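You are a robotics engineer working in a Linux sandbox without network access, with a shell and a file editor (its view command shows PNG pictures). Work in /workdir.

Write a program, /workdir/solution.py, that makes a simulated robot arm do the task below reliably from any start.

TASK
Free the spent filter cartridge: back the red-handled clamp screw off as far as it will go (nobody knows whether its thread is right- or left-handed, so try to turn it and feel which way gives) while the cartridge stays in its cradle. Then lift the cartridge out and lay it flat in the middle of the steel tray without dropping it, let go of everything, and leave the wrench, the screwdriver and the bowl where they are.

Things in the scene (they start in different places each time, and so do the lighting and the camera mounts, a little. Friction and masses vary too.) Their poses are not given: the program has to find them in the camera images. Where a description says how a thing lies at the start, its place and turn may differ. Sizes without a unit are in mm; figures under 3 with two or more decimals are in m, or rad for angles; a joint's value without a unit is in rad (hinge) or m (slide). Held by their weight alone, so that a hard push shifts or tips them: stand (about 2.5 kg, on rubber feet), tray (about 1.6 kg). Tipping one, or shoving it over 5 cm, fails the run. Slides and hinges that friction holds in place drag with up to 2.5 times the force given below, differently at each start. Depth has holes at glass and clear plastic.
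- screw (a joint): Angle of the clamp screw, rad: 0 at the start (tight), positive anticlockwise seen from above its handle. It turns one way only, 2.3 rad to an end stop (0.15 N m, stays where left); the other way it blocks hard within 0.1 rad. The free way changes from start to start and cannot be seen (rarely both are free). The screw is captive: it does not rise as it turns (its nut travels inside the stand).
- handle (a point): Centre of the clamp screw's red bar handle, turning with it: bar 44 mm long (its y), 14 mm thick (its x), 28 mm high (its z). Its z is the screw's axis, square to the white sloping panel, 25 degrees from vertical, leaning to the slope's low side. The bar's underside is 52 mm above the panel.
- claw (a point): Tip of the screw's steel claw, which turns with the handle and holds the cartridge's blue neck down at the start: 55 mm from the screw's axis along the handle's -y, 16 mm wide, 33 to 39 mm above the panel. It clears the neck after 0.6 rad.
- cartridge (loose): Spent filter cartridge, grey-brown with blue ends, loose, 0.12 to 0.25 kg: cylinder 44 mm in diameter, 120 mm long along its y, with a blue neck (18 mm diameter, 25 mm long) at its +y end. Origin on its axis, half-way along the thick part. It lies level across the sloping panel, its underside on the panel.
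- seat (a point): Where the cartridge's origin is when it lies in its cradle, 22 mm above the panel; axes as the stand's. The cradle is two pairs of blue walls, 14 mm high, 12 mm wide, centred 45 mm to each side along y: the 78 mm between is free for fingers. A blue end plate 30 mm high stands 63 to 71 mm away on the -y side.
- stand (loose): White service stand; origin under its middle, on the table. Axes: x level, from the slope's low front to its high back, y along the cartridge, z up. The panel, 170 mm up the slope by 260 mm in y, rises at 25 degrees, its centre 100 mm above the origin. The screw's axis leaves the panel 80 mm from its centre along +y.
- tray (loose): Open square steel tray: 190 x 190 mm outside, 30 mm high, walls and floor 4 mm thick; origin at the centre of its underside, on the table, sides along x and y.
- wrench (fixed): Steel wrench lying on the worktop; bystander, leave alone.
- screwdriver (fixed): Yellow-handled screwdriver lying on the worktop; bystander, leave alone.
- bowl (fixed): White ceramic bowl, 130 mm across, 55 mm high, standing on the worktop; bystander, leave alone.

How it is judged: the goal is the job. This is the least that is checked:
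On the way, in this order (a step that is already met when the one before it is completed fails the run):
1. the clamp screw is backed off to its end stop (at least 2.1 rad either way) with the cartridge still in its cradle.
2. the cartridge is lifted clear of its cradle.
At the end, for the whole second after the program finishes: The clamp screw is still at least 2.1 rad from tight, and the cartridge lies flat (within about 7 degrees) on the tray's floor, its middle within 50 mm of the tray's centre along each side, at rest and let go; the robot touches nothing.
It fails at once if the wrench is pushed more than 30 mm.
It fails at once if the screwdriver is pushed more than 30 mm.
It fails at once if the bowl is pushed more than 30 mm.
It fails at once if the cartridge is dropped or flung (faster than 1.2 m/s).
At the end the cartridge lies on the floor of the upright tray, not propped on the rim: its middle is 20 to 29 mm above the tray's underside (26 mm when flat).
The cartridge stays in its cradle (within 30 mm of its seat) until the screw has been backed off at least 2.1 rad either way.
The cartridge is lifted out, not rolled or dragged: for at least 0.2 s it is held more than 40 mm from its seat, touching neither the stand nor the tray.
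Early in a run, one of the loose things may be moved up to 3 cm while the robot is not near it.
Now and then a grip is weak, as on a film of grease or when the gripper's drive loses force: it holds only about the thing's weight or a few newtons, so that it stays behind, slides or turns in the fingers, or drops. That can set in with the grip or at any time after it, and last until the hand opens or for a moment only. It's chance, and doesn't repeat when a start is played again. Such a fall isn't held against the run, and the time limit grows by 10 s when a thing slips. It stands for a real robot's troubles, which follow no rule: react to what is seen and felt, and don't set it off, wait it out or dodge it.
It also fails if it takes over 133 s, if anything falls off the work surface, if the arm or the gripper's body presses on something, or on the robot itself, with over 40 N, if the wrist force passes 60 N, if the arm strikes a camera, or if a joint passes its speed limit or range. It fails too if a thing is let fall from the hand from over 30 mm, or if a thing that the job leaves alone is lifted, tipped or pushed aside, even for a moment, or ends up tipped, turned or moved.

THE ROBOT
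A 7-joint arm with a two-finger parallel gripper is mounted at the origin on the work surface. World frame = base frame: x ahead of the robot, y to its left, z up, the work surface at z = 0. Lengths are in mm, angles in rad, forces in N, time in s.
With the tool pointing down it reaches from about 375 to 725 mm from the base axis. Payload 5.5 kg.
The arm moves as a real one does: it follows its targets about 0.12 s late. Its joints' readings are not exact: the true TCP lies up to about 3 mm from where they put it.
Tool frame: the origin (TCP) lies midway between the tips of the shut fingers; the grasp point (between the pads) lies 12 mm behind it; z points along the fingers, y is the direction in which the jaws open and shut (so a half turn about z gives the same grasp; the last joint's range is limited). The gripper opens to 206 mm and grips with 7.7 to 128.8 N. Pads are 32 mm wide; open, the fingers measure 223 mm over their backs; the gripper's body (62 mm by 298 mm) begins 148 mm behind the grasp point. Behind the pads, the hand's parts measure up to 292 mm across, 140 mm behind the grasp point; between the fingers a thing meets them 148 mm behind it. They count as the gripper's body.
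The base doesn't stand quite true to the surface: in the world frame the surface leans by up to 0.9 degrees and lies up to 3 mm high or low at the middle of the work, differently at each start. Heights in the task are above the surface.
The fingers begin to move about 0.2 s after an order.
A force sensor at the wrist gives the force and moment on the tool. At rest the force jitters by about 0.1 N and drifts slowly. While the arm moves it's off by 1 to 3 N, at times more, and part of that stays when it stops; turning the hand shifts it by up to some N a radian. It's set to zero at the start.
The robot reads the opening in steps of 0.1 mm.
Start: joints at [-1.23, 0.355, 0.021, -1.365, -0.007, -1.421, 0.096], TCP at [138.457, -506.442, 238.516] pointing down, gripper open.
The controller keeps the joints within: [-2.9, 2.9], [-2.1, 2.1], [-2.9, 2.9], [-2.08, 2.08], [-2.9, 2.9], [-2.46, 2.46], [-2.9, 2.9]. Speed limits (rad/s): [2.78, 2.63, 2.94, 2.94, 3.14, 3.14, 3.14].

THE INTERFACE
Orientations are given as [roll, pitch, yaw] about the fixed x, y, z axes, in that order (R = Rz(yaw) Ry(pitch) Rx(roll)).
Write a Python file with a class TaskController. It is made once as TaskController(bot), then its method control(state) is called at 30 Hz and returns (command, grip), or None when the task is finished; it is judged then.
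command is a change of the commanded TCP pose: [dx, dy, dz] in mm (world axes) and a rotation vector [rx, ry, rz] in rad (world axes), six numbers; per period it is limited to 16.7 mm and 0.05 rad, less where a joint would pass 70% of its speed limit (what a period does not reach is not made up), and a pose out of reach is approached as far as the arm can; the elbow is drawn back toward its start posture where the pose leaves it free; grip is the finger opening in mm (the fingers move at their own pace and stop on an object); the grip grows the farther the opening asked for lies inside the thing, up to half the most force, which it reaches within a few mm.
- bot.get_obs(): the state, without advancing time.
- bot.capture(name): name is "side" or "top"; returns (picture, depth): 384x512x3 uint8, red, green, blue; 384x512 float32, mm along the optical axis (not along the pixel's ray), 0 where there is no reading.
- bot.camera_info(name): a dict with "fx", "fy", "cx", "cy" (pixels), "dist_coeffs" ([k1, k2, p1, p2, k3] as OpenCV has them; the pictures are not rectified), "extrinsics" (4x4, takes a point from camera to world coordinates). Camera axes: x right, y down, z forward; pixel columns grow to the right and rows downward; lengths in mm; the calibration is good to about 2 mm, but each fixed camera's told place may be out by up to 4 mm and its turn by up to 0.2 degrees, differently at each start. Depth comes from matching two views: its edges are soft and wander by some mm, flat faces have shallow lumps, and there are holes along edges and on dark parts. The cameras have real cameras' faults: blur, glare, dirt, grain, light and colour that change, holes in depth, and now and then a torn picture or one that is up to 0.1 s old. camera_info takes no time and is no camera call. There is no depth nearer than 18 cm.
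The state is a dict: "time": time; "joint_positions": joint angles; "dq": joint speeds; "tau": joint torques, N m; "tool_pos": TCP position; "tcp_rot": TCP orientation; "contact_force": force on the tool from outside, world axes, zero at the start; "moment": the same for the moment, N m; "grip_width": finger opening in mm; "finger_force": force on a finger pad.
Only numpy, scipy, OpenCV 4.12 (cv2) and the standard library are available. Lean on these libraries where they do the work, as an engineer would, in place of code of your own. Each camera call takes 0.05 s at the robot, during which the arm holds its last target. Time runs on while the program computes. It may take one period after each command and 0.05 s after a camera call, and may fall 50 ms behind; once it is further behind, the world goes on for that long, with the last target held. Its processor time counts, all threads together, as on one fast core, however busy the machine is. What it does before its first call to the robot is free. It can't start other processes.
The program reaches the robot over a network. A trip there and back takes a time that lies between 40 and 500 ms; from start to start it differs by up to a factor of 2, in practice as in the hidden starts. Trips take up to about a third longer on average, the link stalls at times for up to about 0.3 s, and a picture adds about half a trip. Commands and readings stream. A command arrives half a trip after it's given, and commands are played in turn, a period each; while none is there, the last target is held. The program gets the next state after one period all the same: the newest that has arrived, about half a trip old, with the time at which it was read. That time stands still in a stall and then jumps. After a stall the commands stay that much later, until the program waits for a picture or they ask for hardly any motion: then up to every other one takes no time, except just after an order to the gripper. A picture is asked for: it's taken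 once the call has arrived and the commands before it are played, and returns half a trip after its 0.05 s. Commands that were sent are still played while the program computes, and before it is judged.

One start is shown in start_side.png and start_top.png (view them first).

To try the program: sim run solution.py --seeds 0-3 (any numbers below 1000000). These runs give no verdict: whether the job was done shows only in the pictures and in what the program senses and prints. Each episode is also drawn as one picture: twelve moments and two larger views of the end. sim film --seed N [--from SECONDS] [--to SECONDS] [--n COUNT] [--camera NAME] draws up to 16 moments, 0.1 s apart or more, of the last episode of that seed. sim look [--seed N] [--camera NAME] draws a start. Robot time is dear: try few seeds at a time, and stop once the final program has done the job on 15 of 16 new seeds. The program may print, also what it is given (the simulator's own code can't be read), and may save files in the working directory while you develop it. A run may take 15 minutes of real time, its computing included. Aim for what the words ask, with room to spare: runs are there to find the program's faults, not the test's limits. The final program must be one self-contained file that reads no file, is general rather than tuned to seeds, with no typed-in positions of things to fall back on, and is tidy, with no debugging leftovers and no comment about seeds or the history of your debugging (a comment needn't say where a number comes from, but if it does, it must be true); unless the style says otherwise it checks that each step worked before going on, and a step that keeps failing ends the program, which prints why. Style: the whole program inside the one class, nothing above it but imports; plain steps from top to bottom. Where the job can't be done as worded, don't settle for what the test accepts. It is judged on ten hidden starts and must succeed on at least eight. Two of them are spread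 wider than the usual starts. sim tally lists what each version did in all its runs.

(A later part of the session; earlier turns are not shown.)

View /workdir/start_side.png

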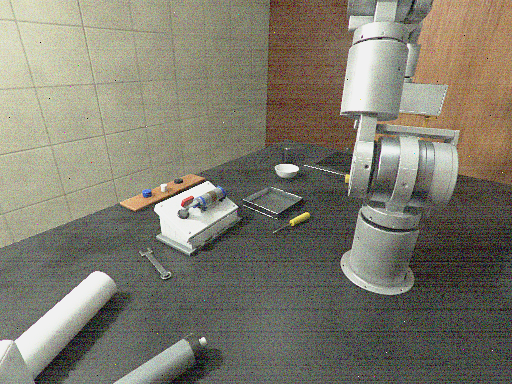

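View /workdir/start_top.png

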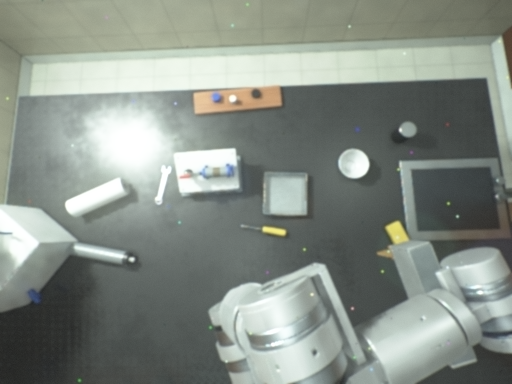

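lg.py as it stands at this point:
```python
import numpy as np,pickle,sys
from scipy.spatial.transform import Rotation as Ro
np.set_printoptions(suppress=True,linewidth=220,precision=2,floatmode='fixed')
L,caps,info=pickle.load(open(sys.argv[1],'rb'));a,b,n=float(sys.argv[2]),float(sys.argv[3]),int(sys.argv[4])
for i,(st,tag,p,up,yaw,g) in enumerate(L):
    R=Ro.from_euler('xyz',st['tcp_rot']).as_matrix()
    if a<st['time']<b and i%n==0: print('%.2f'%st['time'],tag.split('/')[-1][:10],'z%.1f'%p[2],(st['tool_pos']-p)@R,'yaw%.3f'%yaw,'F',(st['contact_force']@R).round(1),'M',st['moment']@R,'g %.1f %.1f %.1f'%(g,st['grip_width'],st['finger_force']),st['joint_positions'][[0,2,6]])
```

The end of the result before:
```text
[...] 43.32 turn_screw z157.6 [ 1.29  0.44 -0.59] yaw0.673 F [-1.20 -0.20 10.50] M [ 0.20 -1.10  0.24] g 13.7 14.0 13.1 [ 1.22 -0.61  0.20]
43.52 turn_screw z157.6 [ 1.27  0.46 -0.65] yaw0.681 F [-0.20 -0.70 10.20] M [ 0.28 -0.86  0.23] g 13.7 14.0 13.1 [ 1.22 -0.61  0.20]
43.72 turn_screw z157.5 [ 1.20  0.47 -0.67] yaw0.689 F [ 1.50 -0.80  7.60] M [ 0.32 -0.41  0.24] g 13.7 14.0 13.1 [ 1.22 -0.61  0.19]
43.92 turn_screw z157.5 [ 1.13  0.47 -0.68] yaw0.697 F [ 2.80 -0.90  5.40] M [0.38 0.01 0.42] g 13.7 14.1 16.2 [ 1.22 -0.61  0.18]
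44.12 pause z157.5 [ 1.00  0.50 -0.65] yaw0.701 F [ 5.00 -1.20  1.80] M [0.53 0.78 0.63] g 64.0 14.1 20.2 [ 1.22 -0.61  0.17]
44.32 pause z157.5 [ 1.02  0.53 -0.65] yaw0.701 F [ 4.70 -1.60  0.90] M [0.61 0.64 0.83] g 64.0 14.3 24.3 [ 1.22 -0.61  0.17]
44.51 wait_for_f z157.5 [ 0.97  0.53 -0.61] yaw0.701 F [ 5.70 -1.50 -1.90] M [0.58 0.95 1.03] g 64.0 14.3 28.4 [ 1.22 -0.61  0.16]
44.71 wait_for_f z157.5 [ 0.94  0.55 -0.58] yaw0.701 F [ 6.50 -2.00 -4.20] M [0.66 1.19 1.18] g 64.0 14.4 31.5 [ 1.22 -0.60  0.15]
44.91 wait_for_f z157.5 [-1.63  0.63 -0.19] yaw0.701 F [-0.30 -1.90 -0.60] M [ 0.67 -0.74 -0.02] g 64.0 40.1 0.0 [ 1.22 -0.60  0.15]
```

```bash
cd /workdir; python3 lg.py data/r_510_80.pkl 55 77 7 | cut -c1-130
```

```bash
cd /workdir; python3 lg.py data/r_600_60.pkl 21 39 8| cut -c1-130
```

```text
55.12 arrive z156.4 [ -0.67   1.31 -36.28] yaw1.493 F [ 0.70 -2.40 -0.10] M [ 0.58 -0.06 -0.03] g 62.0 62.0 0.0 [ 0.13  0.13 -1.18
55.36 arrive z156.4 [-1.33 -1.26 -8.46] yaw1.493 F [ 0.50 -1.40  0.80] M [ 0.58 -0.08 -0.03] g 62.0 62.0 0.0 [ 0.17  0.09 -1.17]
55.59 arrive z156.4 [-1.32 -1.75  0.71] yaw1.493 F [ 0.80 -1.40  0.40] M [ 0.57 -0.04 -0.02] g 62.0 62.0 0.0 [ 0.20  0.06 -1.17]
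55.82 arrive z156.4 [-1.94 -0.85 -0.45] yaw1.493 F [ 0.70 -1.40 -0.80] M [ 0.58 -0.06 -0.03] g 62.0 62.0 0.0 [ 0.21  0.04 -1.17]
56.06 arrive z156.4 [-1.37  0.54 -0.50] yaw1.493 F [ 0.70 -2.10 -0.20] M [ 0.57 -0.05 -0.02] g 62.0 62.0 0.0 [ 0.23  0.02 -1.17]
56.27 glide z153.2 [-0.89  0.21 -3.58] yaw1.493 F [ 0.80 -2.10 -0.30] M [ 0.58 -0.06 -0.03] g 62.0 62.0 0.0 [ 0.25  0.01 -1.17]
56.51 glide z144.8 [ -0.66   0.33 -12.34] yaw1.493 F [ 1.00 -1.80 -0.20] M [ 0.57 -0.07 -0.02] g 62.0 62.0 0.0 [ 0.26 -0.01 -1.18]
56.76 glide z133.9 [ -0.47   0.68 -23.01] yaw1.493 F [ 0.50 -2.00 -0.50] M [ 0.57 -0.05 -0.02] g 62.0 62.0 0.0 [ 0.28 -0.03 -1.18]
56.99 glide z124.0 [  0.13   2.58 -27.81] yaw1.493 F [ 0.80 -1.80 -0.20] M [ 0.60 -0.07 -0.02] g 62.0 62.0 0.0 [ 0.29 -0.04 -1.18]
57.23 glide z118.4 [  0.02   2.15 -23.00] yaw1.493 F [ 0.70 -1.80  0.10] M [ 0.58 -0.06 -0.02] g 62.0 62.0 0.0 [ 0.31 -0.06 -1.18]
57.46 arrive z117.8 [ -0.61   0.21 -11.70] yaw1.493 F [ 1.30 -1.30 -0.20] M [ 0.58 -0.07 -0.03] g 62.0 62.0 0.0 [ 0.32 -0.08 -1.19
57.69 arrive z117.8 [-0.62  0.19 -3.25] yaw1.493 F [ 1.00 -1.50 -0.00] M [ 0.57 -0.05 -0.02] g 62.0 62.0 0.0 [ 0.33 -0.10 -1.20]
57.92 lower_to_t z117.3 [-0.80 -0.38 -0.61] yaw1.493 F [ 0.80 -1.70 -0.50] M [ 0.56 -0.07 -0.03] g 62.0 62.0 0.0 [ 0.34 -0.11 -1.2
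58.16 lower_to_t z116.7 [-1.19 -1.73 -1.02] yaw1.493 F [ 1.10 -1.80 -0.30] M [ 0.56 -0.06 -0.03] g 62.0 62.0 0.0 [ 0.35 -0.12 -1.2
58.39 lower_to_t z116.1 [-1.02 -1.10 -1.65] yaw1.493 F [ 1.00 -1.60 -0.50] M [ 0.56 -0.07 -0.03] g 62.0 62.0 0.0 [ 0.35 -0.12 -1.2
58.62 lower_to_t z115.4 [-0.66  0.04 -1.92] yaw1.493 F [ 1.00 -1.70 -0.30] M [ 0.58 -0.06 -0.03] g 62.0 62.0 0.0 [ 0.36 -0.13 -1.2
58.86 lower_to_t z114.8 [-0.63  0.15 -1.96] yaw1.493 F [ 1.20 -1.80 -0.30] M [ 0.59 -0.06 -0.03] g 62.0 62.0 0.0 [ 0.37 -0.14 -1.2
59.08 lower_to_t z114.2 [-0.60  0.25 -2.02] yaw1.493 F [ 1.00 -1.70 -0.20] M [ 0.57 -0.07 -0.03] g 62.0 62.0 0.0 [ 0.37 -0.14 -1.2
59.32 lower_to_t z113.6 [-0.59  0.26 -2.03] yaw1.493 F [ 1.40 -1.80 -0.50] M [ 0.56 -0.06 -0.02] g 62.0 62.0 0.0 [ 0.38 -0.15 -1.2
59.56 lower_to_t z112.9 [-0.60  0.27 -2.01] yaw1.493 F [ 0.80 -1.80 -0.30] M [ 0.58 -0.07 -0.02] g 62.0 62.0 0.0 [ 0.38 -0.16 -1.2
59.79 lower_to_t z112.9 [-0.60  0.27 -1.36] yaw1.493 F [ 0.90 -1.60 -0.30] M [ 0.57 -0.07 -0.03] g 62.0 62.0 0.0 [ 0.39 -0.16 -1.2
60.02 lower_to_t z112.9 [-0.60  0.27 -0.72] yaw1.493 F [ 1.10 -1.70 -0.40] M [ 0.57 -0.07 -0.01] g 62.0 62.0 0.0 [ 0.39 -0.17 -1.2
60.26 lower_to_t z112.9 [-0.62  0.21 -0.32] yaw1.493 F [ 0.80 -2.10 -0.20] M [ 0.57 -0.09 -0.03] g 62.0 62.0 0.0 [ 0.39 -0.17 -1.2
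60.49 centre_jaw z112.9 [-0.57  0.35 -0.40] yaw1.493 F [ 0.80 -1.90 -0.40] M [ 0.58 -0.07 -0.02] g 53.1 62.0 0.0 [ 0.40 -0.17 -1.2
60.72 centre_jaw z112.9 [-0.57  0.34 -0.37] yaw1.493 F [ 1.20 -1.90 -0.30] M [ 0.57 -0.06 -0.03] g 52.1 62.0 0.0 [ 0.40 -0.18 -1.2
60.96 centre_jaw z112.9 [-0.56  0.37 -0.36] yaw1.493 F [ 0.80 -1.90 -0.20] M [ 0.56 -0.05 -0.03] g 51.2 61.0 0.0 [ 0.40 -0.18 -1.2
61.18 centre_jaw z112.9 [-0.56  0.40 -0.36] yaw1.493 F [ 0.70 -2.00 -0.40] M [ 0.57 -0.06 -0.02] g 50.3 53.2 0.0 [ 0.40 -0.18 -1.2
61.42 centre_jaw z112.9 [-0.54  0.43 -0.36] yaw1.493 F [ 0.70 -1.90 -0.60] M [ 0.58 -0.07 -0.03] g 49.3 52.2 0.0 [ 0.41 -0.19 -1.2
61.66 centre_jaw z112.9 [-0.53  0.46 -0.36] yaw1.493 F [ 0.70 -1.90 -0.30] M [ 0.56 -0.07 -0.02] g 48.4 51.3 0.0 [ 0.41 -0.19 -1.2
61.89 centre_jaw z112.9 [-0.53  0.48 -0.36] yaw1.493 F [ 1.00 -1.80 -0.40] M [ 0.57 -0.05 -0.02] g 47.5 50.3 0.0 [ 0.41 -0.19 -1.2
62.12 centre_jaw z112.9 [-0.52  0.49 -0.36] yaw1.493 F [ 0.80 -2.50 -0.50] M [ 0.76 -0.06 -0.03] g 46.5 49.4 0.3 [ 0.41 -0.19 -1.2
62.36 centre_jaw z112.9 [-0.52  0.28 -0.29] yaw1.493 F [ 1.20 -3.50 -1.10] M [ 1.10  0.01 -0.05] g 45.6 48.5 0.9 [ 0.42 -0.20 -1.2
62.59 centre_jaw z112.9 [-0.51  0.45 -0.33] yaw1.493 F [ 0.90 -3.70 -1.40] M [ 1.21 -0.02 -0.02] g 44.7 47.5 1.1 [ 0.42 -0.20 -1.2
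62.82 centre_jaw z112.9 [-0.53  0.52 -0.35] yaw1.493 F [ 0.70 -3.70 -1.50] M [ 1.22 -0.06 -0.02] g 43.7 46.6 1.0 [ 0.42 -0.20 -1.2
63.06 centre_jaw z112.9 [-0.51  0.56 -0.36] yaw1.493 F [ 0.70 -4.00 -1.40] M [ 1.24 -0.08 -0.03] g 43.5 45.7 1.1 [ 0.42 -0.20 -1.2
63.28 centre_jaw z112.9 [-0.55  0.51 -0.31] yaw1.493 F [ 0.60 -5.20 -1.60] M [ 1.58 -0.15 -0.05] g 45.1 44.8 1.7 [ 0.42 -0.20 -1.2
63.52 squeeze z112.9 [-0.58  0.34 -0.25] yaw1.493 F [ 0.20 -6.80 -3.50] M [ 2.11 -0.22 -0.13] g 43.0 44.0 6.3 [ 0.42 -0.21 -1.24]
63.76 glide z115.3 [-0.59  0.80  2.32] yaw1.493 F [ 0.00 -6.80 -3.20] M [ 2.17 -0.23 -0.13] g 43.0 43.8 12.3 [ 0.42 -0.21 -1.24]
63.99 glide z125.4 [-0.57  3.05 13.26] yaw1.493 F [ 0.60 -8.00 -1.90] M [ 2.51 -0.14 -0.10] g 43.0 44.4 3.3 [ 0.43 -0.21 -1.24]
64.22 glide z139.7 [-0.59  5.42 28.74] yaw1.493 F [ 0.50 -4.20  1.10] M [ 1.32 -0.11 -0.08] g 43.0 43.7 26.9 [ 0.43 -0.21 -1.24]
64.45 glide z152.2 [-0.36  4.69 38.62] yaw1.493 F [ 0.60 -2.00  2.90] M [ 0.75 -0.09 -0.03] g 43.0 43.7 27.0 [ 0.43 -0.21 -1.24]
64.67 glide z158.1 [-0.06  5.09 29.36] yaw1.493 F [ 0.70 -2.10  2.10] M [ 0.73 -0.07 -0.03] g 43.0 43.7 27.0 [ 0.44 -0.22 -1.23]
64.92 travel z168.0 [-0.24  0.31 22.31] yaw1.493 F [ 0.60 -2.10  1.90] M [ 0.76 -0.07 -0.02] g 43.0 43.7 26.9 [ 0.46 -0.22 -1.21]
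65.15 travel z194.6 [-0.72 -8.51 37.12] yaw1.493 F [ 1.00 -2.60  1.90] M [ 0.77 -0.06 -0.03] g 43.0 43.7 26.9 [ 0.47 -0.22 -1.20]
65.38 travel z213.8 [ -1.59 -14.78  52.35] yaw1.493 F [ 0.60 -2.90  2.80] M [ 0.77 -0.04 -0.02] g 43.0 43.7 26.9 [ 0.47 -0.22 -1.2
65.62 travel z215.0 [ -0.39 -15.09  32.40] yaw1.508 F [ 1.00 -3.00  2.50] M [ 0.76 -0.05 -0.03] g 43.0 43.7 27.0 [ 0.47 -0.22 -1.2
65.84 travel z215.0 [  9.73 -32.06   0.04] yaw1.576 F [ 0.30 -1.70  1.70] M [ 0.72 -0.13 -0.03] g 43.0 43.7 26.9 [ 0.47 -0.22 -1.2
66.09 travel z215.0 [ 34.64 -71.69 -21.06] yaw1.688 F [ 2.00 -2.90  2.90] M [ 0.89  0.05 -0.02] g 43.0 43.7 26.9 [ 0.47 -0.21 -1.2
66.33 travel z215.0 [  66.38 -106.06  -30.98] yaw1.825 F [ 1.70 -3.10  1.30] M [ 0.85  0.04 -0.02] g 43.0 43.7 27.0 [ 0.43 -0.21 -
66.55 travel z215.0 [ 101.24 -114.06  -32.99] yaw1.967 F [ 2.30 -2.90  2.30] M [ 0.74  0.12 -0.03] g 43.0 43.7 27.0 [ 0.34 -0.19 -
66.79 travel z215.0 [123.63 -90.25 -27.76] yaw2.088 F [ 3.00 -1.80  1.20] M [ 0.58  0.17 -0.02] g 43.0 43.7 27.0 [ 0.19 -0.14 -1.7
67.02 travel z215.0 [121.82 -53.33 -19.36] yaw2.170 F [ 2.50 -1.30  2.60] M [ 0.40  0.24 -0.02] g 43.0 43.7 27.1 [ 0.05 -0.07 -1.9
67.25 travel z215.0 [ 82.94 -18.02 -11.05] yaw2.199 F [ 1.40 -0.80  2.60] M [ 0.30  0.12 -0.03] g 43.0 43.7 27.1 [-0.08  0.02 -2.0
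67.49 glide z200.9 [ 31.43   0.45 -19.37] yaw2.199 F [ 1.60 -1.60  2.60] M [ 0.24  0.04 -0.03] g 43.0 43.7 27.1 [-0.18  0.11 -2.22
67.72 glide z163.8 [  0.27   7.03 -53.57] yaw2.199 F [ 0.20 -1.30  2.10] M [ 0.21  0.01 -0.04] g 43.0 43.7 27.1 [-0.22  0.16 -2.29
67.96 glide z118.1 [ -5.79   8.46 -96.52] yaw2.199 F [ 1.10 -1.00  0.60] M [ 0.14  0.08 -0.02] g 43.0 43.7 27.1 [-0.23  0.18 -2.30
68.18 glide z81.0 [  -4.33    6.73 -107.80] yaw2.199 F [ 1.50 -0.50  1.00] M [ 0.16  0.12 -0.02] g 43.0 43.7 27.2 [-0.23  0.18 -2.
68.42 glide z66.9 [ -1.42   2.30 -74.54] yaw2.199 F [ 1.10 -1.40  3.30] M [ 0.12  0.05 -0.01] g 43.0 43.7 27.2 [-0.23  0.18 -2.30]
68.66 arrive z66.9 [ -0.44  -0.31 -30.96] yaw2.199 F [ 1.90 -1.30  2.60] M [ 0.06 -0.02 -0.02] g 43.0 43.7 27.2 [-0.24  0.18 -2.30
68.88 arrive z66.9 [-0.17 -0.44 -4.20] yaw2.199 F [ 1.10 -0.60  3.50] M [ 0.01 -0.06 -0.02] g 43.0 43.7 27.2 [-0.24  0.18 -2.30]
69.12 glide z65.0 [-0.59 -0.33 -1.76] yaw2.199 F [ 1.00 -1.20  2.70] M [ 0.02 -0.05 -0.01] g 43.7 43.7 27.2 [-0.24  0.19 -2.30]
69.35 glide z58.5 [-0.28 -0.47 -7.77] yaw2.199 F [ 1.40 -1.40  2.50] M [ 0.01 -0.05 -0.01] g 43.7 43.7 27.2 [-0.24  0.19 -2.30]
69.58 glide z48.9 [ -0.27  -0.50 -16.89] yaw2.199 F [ 1.40 -1.50  2.20] M [ 0.02 -0.06 -0.02] g 43.7 43.7 27.2 [-0.24  0.19 -2.29]
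69.83 glide z38.6 [ -0.66   0.01 -24.60] yaw2.199 F [ 1.30 -1.50  2.10] M [ 0.01 -0.04 -0.03] g 43.7 43.8 7.2 [-0.24  0.19 -2.29]
70.05 glide z30.0 [ -0.69   1.07 -29.01] yaw2.199 F [ 1.70 -1.80  2.00] M [ 0.07 -0.01 -0.01] g 43.7 43.8 7.2 [-0.24  0.19 -2.29]
70.29 glide z25.4 [  0.28   1.83 -21.98] yaw2.199 F [ 1.80 -1.10  2.10] M [ 0.02 -0.04 -0.01] g 43.7 43.8 7.2 [-0.24  0.19 -2.29]
70.53 arrive z24.9 [ -0.05   0.09 -11.24] yaw2.199 F [ 1.60 -1.30  2.10] M [ 0.03 -0.07 -0.03] g 43.7 43.8 7.2 [-0.24  0.19 -2.29]
70.76 arrive z24.9 [-0.66 -0.39 -3.90] yaw2.199 F [ 1.20 -1.30  2.40] M [ 0.02 -0.05 -0.03] g 43.7 43.8 7.2 [-0.24  0.18 -2.29]
70.98 lower_to_t z24.5 [-0.52 -0.38 -0.87] yaw2.199 F [ 1.30 -1.40  2.10] M [ 0.02 -0.07 -0.01] g 43.7 43.8 7.2 [-0.24  0.18 -2.29
71.22 lower_to_t z23.9 [-0.69 -0.41 -1.43] yaw2.199 F [ 1.10 -1.10  2.00] M [ 0.01 -0.05 -0.00] g 43.7 43.8 7.2 [-0.24  0.18 -2.29
71.46 lower_to_t z23.2 [-0.94 -0.88 -1.98] yaw2.199 F [ 1.70 -1.30  2.20] M [ 0.02 -0.04 -0.00] g 43.7 43.8 7.2 [-0.24  0.18 -2.29
71.68 lower_to_t z22.6 [-1.03 -1.08 -2.20] yaw2.199 F [ 1.60 -1.30  1.90] M [ 0.01 -0.05 -0.02] g 43.7 43.8 7.2 [-0.24  0.18 -2.29
71.92 lower_to_t z21.9 [-1.50 -1.29 -2.54] yaw2.199 F [ 1.30 -1.50  2.00] M [ 0.02 -0.06 -0.02] g 43.7 43.8 7.2 [-0.24  0.18 -2.29
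72.16 lower_to_t z21.3 [-0.85 -0.35 -2.47] yaw2.199 F [ 1.30 -1.20  1.40] M [ 0.02 -0.06 -0.02] g 43.7 43.8 7.2 [-0.24  0.19 -2.29
72.39 lower_to_t z20.6 [-0.51 -0.30 -1.97] yaw2.199 F [ 1.70 -0.60  1.80] M [ 0.02 -0.05 -0.04] g 43.7 43.8 7.2 [-0.24  0.19 -2.29
72.62 lower_to_t z20.0 [-0.46 -0.12 -2.11] yaw2.199 F [ 2.00 -0.90  1.80] M [ 0.01 -0.06 -0.02] g 43.7 43.8 7.2 [-0.24  0.19 -2.29
72.86 lower_to_t z19.3 [-0.72 -0.44 -2.08] yaw2.199 F [ 1.50 -1.40  1.70] M [ 0.02 -0.07 -0.01] g 43.7 43.8 7.2 [-0.24  0.19 -2.29
73.09 lower_to_t z18.6 [-0.67 -0.38 -2.06] yaw2.199 F [ 1.50 -1.00  1.70] M [ 0.00 -0.06 -0.03] g 43.7 43.8 7.2 [-0.24  0.19 -2.29
73.32 lower_to_t z18.0 [-0.63 -0.33 -2.09] yaw2.199 F [ 1.60 -1.20  1.90] M [ 0.03 -0.05 -0.03] g 43.7 43.8 7.2 [-0.24  0.19 -2.29
73.56 lower_to_t z17.3 [-0.59 -0.28 -2.07] yaw2.199 F [ 1.70 -1.20  1.80] M [ 0.01 -0.06 -0.02] g 43.7 43.8 7.2 [-0.24  0.19 -2.29
73.79 lower_to_t z16.7 [-0.54 -0.23 -2.07] yaw2.199 F [ 1.60 -1.30  2.20] M [ 0.01 -0.06 -0.02] g 43.7 43.8 7.2 [-0.24  0.19 -2.29
74.03 lower_to_t z16.0 [-0.51 -0.20 -2.07] yaw2.199 F [ 1.70 -1.20  1.90] M [ 0.02 -0.06 -0.02] g 43.7 43.8 7.2 [-0.24  0.19 -2.29
74.26 lower_to_t z15.4 [-0.49 -0.16 -2.07] yaw2.199 F [ 1.70 -1.00  1.70] M [ 0.02 -0.05 -0.02] g 43.7 43.8 7.2 [-0.24  0.19 -2.29
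74.49 lower_to_t z14.7 [-0.46 -0.15 -2.07] yaw2.199 F [ 1.70 -1.50  1.80] M [ 0.02 -0.05 -0.01] g 43.7 43.8 7.2 [-0.24  0.19 -2.29
74.72 wait_for_f z14.6 [-0.64  0.01 -1.99] yaw2.199 F [ 2.90 -1.90 -4.30] M [ 0.23  0.28 -0.02] g 62.0 43.8 7.2 [-0.24  0.19 -2.29
74.96 wait_for_f z14.6 [-0.96  0.00 -1.87] yaw2.199 F [  4.70  -2.50 -12.90] M [ 0.32  0.86 -0.06] g 62.0 43.8 7.1 [-0.24  0.19 -2
75.18 wait_for_f z14.6 [-1.09 -0.12 -1.66] yaw2.199 F [  5.00  -2.20 -13.20] M [ 0.30  0.87 -0.05] g 62.0 43.8 7.0 [-0.24  0.19 -2
75.42 glide z18.0 [-0.64 -0.43  3.23] yaw2.199 F [ 1.60 -1.50 -0.00] M [ 0.01 -0.07 -0.02] g 62.0 61.6 0.0 [-0.24  0.19 -2.29]
75.65 glide z36.4 [-0.62 -0.46 21.70] yaw2.199 F [ 1.60 -1.50 -0.20] M [-0.00 -0.06 -0.02] g 62.0 62.0 0.0 [-0.24  0.19 -2.29]
75.89 glide z57.3 [-0.37 -0.08 42.69] yaw2.199 F [ 1.20 -1.30 -0.40] M [ 0.01 -0.06 -0.01] g 62.0 62.0 0.0 [-0.24  0.19 -2.29]
76.12 travel z64.9 [ 2.34 -2.31 46.24] yaw2.199 F [ 2.30 -1.20  1.40] M [ 0.07 -0.01 -0.02] g 62.0 62.0 0.0 [-0.24  0.19 -2.29]
76.35 travel z82.2 [-1.28 -0.05 35.99] yaw2.199 F [ 1.60 -0.70 -0.50] M [ 0.00 -0.09 -0.02] g 62.0 62.0 0.0 [-0.25  0.20 -2.29]
76.59 travel z120.4 [-1.57 -0.15 56.23] yaw2.199 F [ 1.40 -1.50 -1.10] M [ 0.02 -0.05 -0.03] g 62.0 62.0 0.0 [-0.25  0.21 -2.29]
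76.83 travel z165.5 [-1.04 -1.62 96.29] yaw2.199 F [ 1.10 -1.10  1.50] M [ 0.02 -0.07 -0.02] g 62.0 62.0 0.0 [-0.25  0.21 -2.29]
```

```text
21.04 centre_jaw z156.3 [-0.36  0.35 -0.29] yaw1.261 F [-7.50 -1.20  0.30] M [ 0.97 -0.30 -0.10] g 19.5 22.3 0.0 [ 0.68 -0.17 -0.4
21.31 centre_jaw z156.3 [-0.36  0.35 -0.29] yaw1.261 F [-7.50 -1.30  0.50] M [ 0.98 -0.29 -0.10] g 18.4 21.3 0.0 [ 0.69 -0.18 -0.4
21.57 centre_jaw z156.3 [-0.35  0.35 -0.30] yaw1.261 F [-7.30 -1.10  0.40] M [ 0.98 -0.31 -0.10] g 17.3 20.1 0.0 [ 0.70 -0.19 -0.4
21.84 centre_jaw z156.3 [-0.36  0.36 -0.29] yaw1.261 F [-7.30 -1.10  0.40] M [ 0.98 -0.29 -0.08] g 16.3 19.1 0.0 [ 0.70 -0.20 -0.4
22.11 centre_jaw z156.3 [-0.36  0.36 -0.29] yaw1.261 F [-7.30 -1.20  0.50] M [ 0.99 -0.30 -0.09] g 15.2 18.1 0.0 [ 0.71 -0.20 -0.4
22.38 centre_jaw z156.3 [-0.36  0.35 -0.29] yaw1.261 F [-7.30 -1.00  0.50] M [ 0.98 -0.29 -0.09] g 14.1 17.1 0.0 [ 0.71 -0.21 -0.4
22.63 centre_jaw z156.3 [-0.36  0.36 -0.30] yaw1.261 F [-7.30 -1.20  0.50] M [ 0.97 -0.29 -0.10] g 13.5 16.0 0.0 [ 0.71 -0.21 -0.4
22.91 centre_jaw z156.3 [-0.35  0.35 -0.29] yaw1.261 F [-7.20 -1.30  0.40] M [ 0.98 -0.28 -0.09] g 13.5 14.8 0.0 [ 0.72 -0.22 -0.4
23.18 squeeze z156.6 [-0.35 -0.13 -0.29] yaw1.261 F [-7.60 -0.80  0.60] M [ 0.83 -0.34 -0.37] g 13.7 14.1 15.7 [ 0.72 -0.22 -0.49]
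23.44 turn_screw z156.6 [-0.35 -0.14 -0.30] yaw1.259 F [-7.40 -0.80  0.80] M [ 0.76 -0.33 -0.37] g 13.7 14.0 20.9 [ 0.72 -0.23 -0.
23.71 turn_screw z156.6 [-0.28  0.02 -0.26] yaw1.248 F [-9.30 -3.80 -2.80] M [ 1.66 -0.85 -0.37] g 13.7 14.0 20.8 [ 0.73 -0.23 -0.
23.97 turn_screw z156.6 [-0.22  0.09 -0.19] yaw1.238 F [-7.90 -5.00 -1.60] M [ 2.02 -0.44 -0.38] g 13.7 14.0 13.6 [ 0.73 -0.23 -0.
24.23 turn_screw z156.6 [-0.26  0.13 -0.22] yaw1.227 F [-6.90 -4.80  0.20] M [ 2.12 -0.12 -0.37] g 13.7 14.0 13.7 [ 0.73 -0.24 -0.
24.51 turn_screw z156.5 [-0.32  0.16 -0.27] yaw1.216 F [-6.30 -5.20  2.90] M [ 2.18  0.16 -0.38] g 13.7 14.0 13.7 [ 0.74 -0.24 -0.
24.77 turn_screw z156.5 [-0.35  0.25 -0.28] yaw1.206 F [-5.50 -6.50  2.20] M [ 2.47  0.32 -0.38] g 13.7 14.0 13.7 [ 0.74 -0.25 -0.
25.03 turn_screw z156.4 [-0.38  0.34 -0.30] yaw1.195 F [-5.40 -6.80  2.60] M [ 2.63  0.32 -0.38] g 13.7 14.0 13.7 [ 0.74 -0.25 -0.
25.30 turn_screw z156.4 [-0.39  0.42 -0.31] yaw1.184 F [-5.70 -7.20  2.40] M [ 2.74  0.29 -0.39] g 13.7 14.0 13.7 [ 0.75 -0.26 -0.
25.57 turn_screw z156.4 [-0.41  0.49 -0.32] yaw1.174 F [-5.80 -7.10  2.00] M [ 2.77  0.24 -0.36] g 13.7 14.0 13.7 [ 0.75 -0.26 -0.
25.84 turn_screw z156.3 [-0.42  0.55 -0.33] yaw1.163 F [-6.10 -6.90  1.30] M [ 2.73  0.16 -0.38] g 13.7 14.0 13.7 [ 0.75 -0.27 -0.
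26.11 turn_screw z156.3 [-0.42  0.61 -0.33] yaw1.152 F [-6.40 -6.10  0.80] M [ 2.64  0.06 -0.36] g 13.7 14.0 13.7 [ 0.76 -0.27 -0.
26.38 turn_screw z156.3 [-0.42  0.64 -0.33] yaw1.142 F [-6.90 -5.90  0.80] M [ 2.50 -0.07 -0.37] g 13.7 14.0 13.7 [ 0.76 -0.27 -0.
26.64 turn_screw z156.2 [-0.40  0.67 -0.34] yaw1.131 F [-7.40 -5.50  0.50] M [ 2.30 -0.20 -0.38] g 13.7 14.0 13.7 [ 0.76 -0.28 -0.
26.90 turn_screw z156.2 [-0.40  0.69 -0.33] yaw1.120 F [-8.00 -4.70  0.10] M [ 2.08 -0.32 -0.38] g 13.7 14.0 13.7 [ 0.76 -0.28 -0.
27.18 turn_screw z156.2 [-0.38  0.66 -0.33] yaw1.115 F [-7.80 -3.70 -0.00] M [ 1.83 -0.44 -0.39] g 13.7 14.0 13.7 [ 0.77 -0.28 -0.
27.44 turn_screw z156.2 [-0.36  0.67 -0.33] yaw1.104 F [-7.90 -3.40 -0.40] M [ 1.68 -0.52 -0.37] g 13.7 14.0 13.7 [ 0.77 -0.28 -0.
27.71 turn_screw z156.2 [-0.33  0.67 -0.32] yaw1.094 F [-8.60 -2.90 -1.70] M [ 1.53 -0.76 -0.35] g 13.7 14.0 13.7 [ 0.77 -0.29 -0.
27.98 turn_screw z156.2 [-0.33  0.63 -0.32] yaw1.083 F [-8.50 -2.00 -0.70] M [ 1.15 -0.67 -0.38] g 13.7 14.0 13.7 [ 0.77 -0.29 -0.
28.24 turn_screw z156.2 [-0.33  0.59 -0.32] yaw1.072 F [-8.10 -0.80 -0.20] M [ 0.86 -0.56 -0.37] g 13.7 14.0 13.8 [ 0.77 -0.29 -0.
28.51 turn_screw z156.2 [-0.29  0.58 -0.30] yaw1.042 F [-8.80 -0.10 -1.20] M [ 0.75 -0.82 -0.37] g 13.7 14.0 13.8 [ 0.77 -0.29 -0.
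28.77 turn_screw z156.2 [-0.26  0.54 -0.29] yaw0.975 F [-8.40  0.30 -1.10] M [ 0.59 -0.82 -0.36] g 13.7 14.0 13.8 [ 0.77 -0.29 -0.
29.04 turn_screw z156.2 [-0.25  0.50 -0.29] yaw0.876 F [-8.60  1.00 -0.90] M [ 0.42 -0.87 -0.37] g 13.7 14.0 13.9 [ 0.78 -0.29 -0.
29.31 turn_screw z156.2 [-0.21  0.47 -0.29] yaw0.769 F [-8.70  1.30 -1.30] M [ 0.36 -0.84 -0.38] g 13.7 14.0 13.9 [ 0.78 -0.30 -0.
29.57 turn_screw z156.2 [-0.17  0.41 -0.28] yaw0.663 F [-8.40  1.30 -1.20] M [ 0.29 -0.86 -0.38] g 13.7 14.0 13.9 [ 0.79 -0.32 -0.
29.84 turn_screw z156.2 [-0.12  0.37 -0.28] yaw0.556 F [-7.90  2.00 -1.20] M [ 0.32 -0.89 -0.37] g 13.7 14.0 13.9 [ 0.81 -0.34 -0.
30.10 turn_screw z156.3 [-0.07  0.33 -0.28] yaw0.449 F [-7.90  2.50 -1.60] M [ 0.31 -0.93 -0.37] g 13.7 14.0 13.9 [ 0.82 -0.36 -0.
30.37 turn_screw z156.3 [-0.04  0.29 -0.27] yaw0.383 F [-7.10  2.50 -0.90] M [ 0.31 -0.95 -0.36] g 13.7 14.0 13.9 [ 0.84 -0.38  0.
30.63 turn_screw z156.3 [ 0.01  0.28 -0.27] yaw0.276 F [-7.50  1.80 -1.40] M [ 0.53 -1.04 -0.36] g 13.7 14.0 13.9 [ 0.85 -0.40  0.
30.91 turn_screw z156.3 [ 0.02  0.23 -0.26] yaw0.169 F [-6.80  2.30 -1.70] M [ 0.46 -1.03 -0.35] g 13.7 14.0 13.9 [ 0.86 -0.41  0.
31.18 turn_screw z156.3 [ 0.01  0.18 -0.27] yaw0.063 F [-5.60  2.60  0.50] M [ 0.22 -0.93 -0.36] g 13.7 14.0 13.9 [ 0.86 -0.42  0.
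31.44 turn_screw z156.3 [ 0.05  0.20 -0.25] yaw-0.044 F [-5.60  2.10 -1.30] M [ 0.47 -0.99 -0.35] g 13.7 14.0 14.0 [ 0.87 -0.43  0
31.70 turn_screw z156.3 [ 0.07  0.16 -0.25] yaw-0.151 F [-5.40  1.90 -1.40] M [ 0.40 -1.14 -0.33] g 13.7 14.0 14.1 [ 0.88 -0.45  0
31.97 turn_screw z156.3 [ 0.08  0.14 -0.25] yaw-0.257 F [-5.40  2.20 -1.10] M [ 0.29 -1.18 -0.34] g 13.7 14.0 14.1 [ 0.89 -0.46  0
32.23 turn_screw z156.3 [ 0.08  0.11 -0.24] yaw-0.364 F [-5.10  2.20 -1.00] M [ 0.22 -1.22 -0.33] g 13.7 14.0 14.2 [ 0.90 -0.47  0
32.51 turn_screw z156.3 [ 0.09  0.08 -0.24] yaw-0.471 F [-4.60  2.20 -0.90] M [ 0.08 -1.25 -0.33] g 13.7 14.0 14.2 [ 0.91 -0.49  0
32.77 turn_screw z156.3 [ 0.10  0.04 -0.23] yaw-0.577 F [-3.90  2.60 -2.40] M [-0.08 -1.33 -0.32] g 13.7 14.0 14.2 [ 0.92 -0.50  0
33.04 turn_screw z156.3 [ 0.11  0.02 -0.20] yaw-0.684 F [-4.30  2.80 -2.10] M [-0.29 -1.44 -0.33] g 13.7 14.0 14.3 [ 0.92 -0.51  0
33.29 turn_screw z156.3 [ 0.13 -0.05 -0.18] yaw-0.791 F [-4.20  2.80 -3.20] M [-0.58 -1.53 -0.32] g 13.7 14.0 14.3 [ 0.93 -0.52  1
33.58 turn_screw z156.3 [ 0.15 -0.11 -0.13] yaw-0.871 F [-4.10  4.00 -3.90] M [-0.96 -1.63 -0.32] g 13.7 14.0 14.3 [ 0.94 -0.53  1
33.84 turn_screw z156.3 [ 0.16 -0.20 -0.09] yaw-0.917 F [-3.20  4.70 -5.20] M [-1.35 -1.64 -0.31] g 13.7 14.0 14.3 [ 0.94 -0.54  1
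34.11 turn_screw z156.4 [ 0.17 -0.31 -0.04] yaw-0.943 F [-3.80  5.60 -6.60] M [-1.73 -1.72 -0.30] g 13.7 14.0 14.3 [ 0.95 -0.55  1
34.38 turn_screw z156.4 [ 0.18 -0.38  0.01] yaw-0.959 F [-2.70  5.70 -6.50] M [-1.89 -1.56 -0.30] g 13.7 14.0 14.3 [ 0.95 -0.55  1
34.64 turn_screw z156.4 [ 0.19 -0.55  0.06] yaw-0.969 F [-2.70  8.20 -7.50] M [-2.72 -1.56 -0.29] g 13.7 14.0 14.5 [ 0.95 -0.55  1
34.91 turn_screw z156.5 [ 0.05 -1.63  0.51] yaw-0.980 F [  0.80  16.30 -21.90] M [-5.24 -0.61 -0.31] g 13.7 14.1 15.1 [ 0.94 -0.54
35.17 turn_screw z156.5 [-0.01 -1.66  0.55] yaw-0.991 F [  2.00  14.20 -16.30] M [-4.56 -0.23 -0.31] g 13.7 14.0 14.8 [ 0.94 -0.53
35.43 turn_screw z156.6 [-0.03 -1.75  0.64] yaw-1.001 F [  2.70  13.20 -14.70] M [-4.23 -0.05 -0.30] g 13.7 14.0 14.7 [ 0.93 -0.51
35.70 turn_screw z156.6 [-0.07 -1.77  0.67] yaw-1.012 F [  3.20  11.50 -10.70] M [-3.66  0.19 -0.29] g 13.7 14.0 14.5 [ 0.92 -0.50
35.98 turn_screw z156.7 [-0.13 -1.80  0.68] yaw-1.023 F [ 4.00  9.70 -7.10] M [-3.11  0.39 -0.29] g 13.7 14.0 14.4 [ 0.92 -0.49  1
36.23 turn_screw z156.7 [-0.18 -1.83  0.67] yaw-1.033 F [ 4.20  7.90 -3.90] M [-2.69  0.53 -0.31] g 13.7 14.0 14.4 [ 0.91 -0.48  1
36.51 turn_screw z156.7 [-0.23 -1.85  0.66] yaw-1.044 F [ 4.40  6.90 -1.50] M [-2.38  0.61 -0.29] g 13.7 14.0 14.3 [ 0.90 -0.47  1
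36.77 turn_screw z156.7 [-0.28 -1.89  0.65] yaw-1.055 F [ 4.50  6.50 -0.50] M [-2.21  0.68 -0.30] g 13.7 14.0 14.3 [ 0.90 -0.46  1
37.04 turn_screw z156.7 [-0.33 -1.93  0.66] yaw-1.065 F [4.70 5.90 0.20] M [-2.13  0.70 -0.43] g 13.7 14.1 16.7 [ 0.89 -0.45  1.67
37.30 pause z156.7 [-0.38 -1.97  0.66] yaw-1.073 F [ 5.10  5.90 -0.20] M [-2.14  0.76 -0.71] g 64.0 14.1 21.7 [ 0.89 -0.45  1.68]
37.58 wait_for_f z156.7 [-0.38 -1.98  0.67] yaw-1.073 F [ 5.30  6.00 -0.70] M [-2.20  0.79 -0.98] g 64.0 14.3 27.3 [ 0.88 -0.44  1
37.83 wait_for_f z156.7 [-0.39 -1.99  0.68] yaw-1.073 F [ 5.30  6.20 -1.50] M [-2.28  0.81 -1.26] g 64.0 14.4 32.8 [ 0.88 -0.43  1
38.11 wait_for_f z156.7 [-0.37 -2.05  0.69] yaw-1.073 F [ 5.10  4.80 -0.90] M [-1.62  0.43 -0.11] g 64.0 15.4 1.4 [ 0.87 -0.42  1.
38.38 glide z157.5 [-1.31 -2.42  0.80] yaw-1.073 F [-0.10  0.70  0.40] M [-0.70 -0.69 -0.01] g 64.0 62.3 0.0 [ 0.86 -0.41  1.74]
38.64 glide z173.5 [ 0.53 -1.01 18.22] yaw-1.073 F [-0.80  0.80  0.40] M [-0.72 -0.68 -0.01] g 64.0 63.9 0.0 [ 0.85 -0.40  1.74]
38.91 glide z195.5 [ 0.49 -0.22 42.42] yaw-1.073 F [-0.50  0.70  0.60] M [-0.71 -0.70 -0.02] g 64.0 63.9 0.0 [ 0.85 -0.39  1.75]
```

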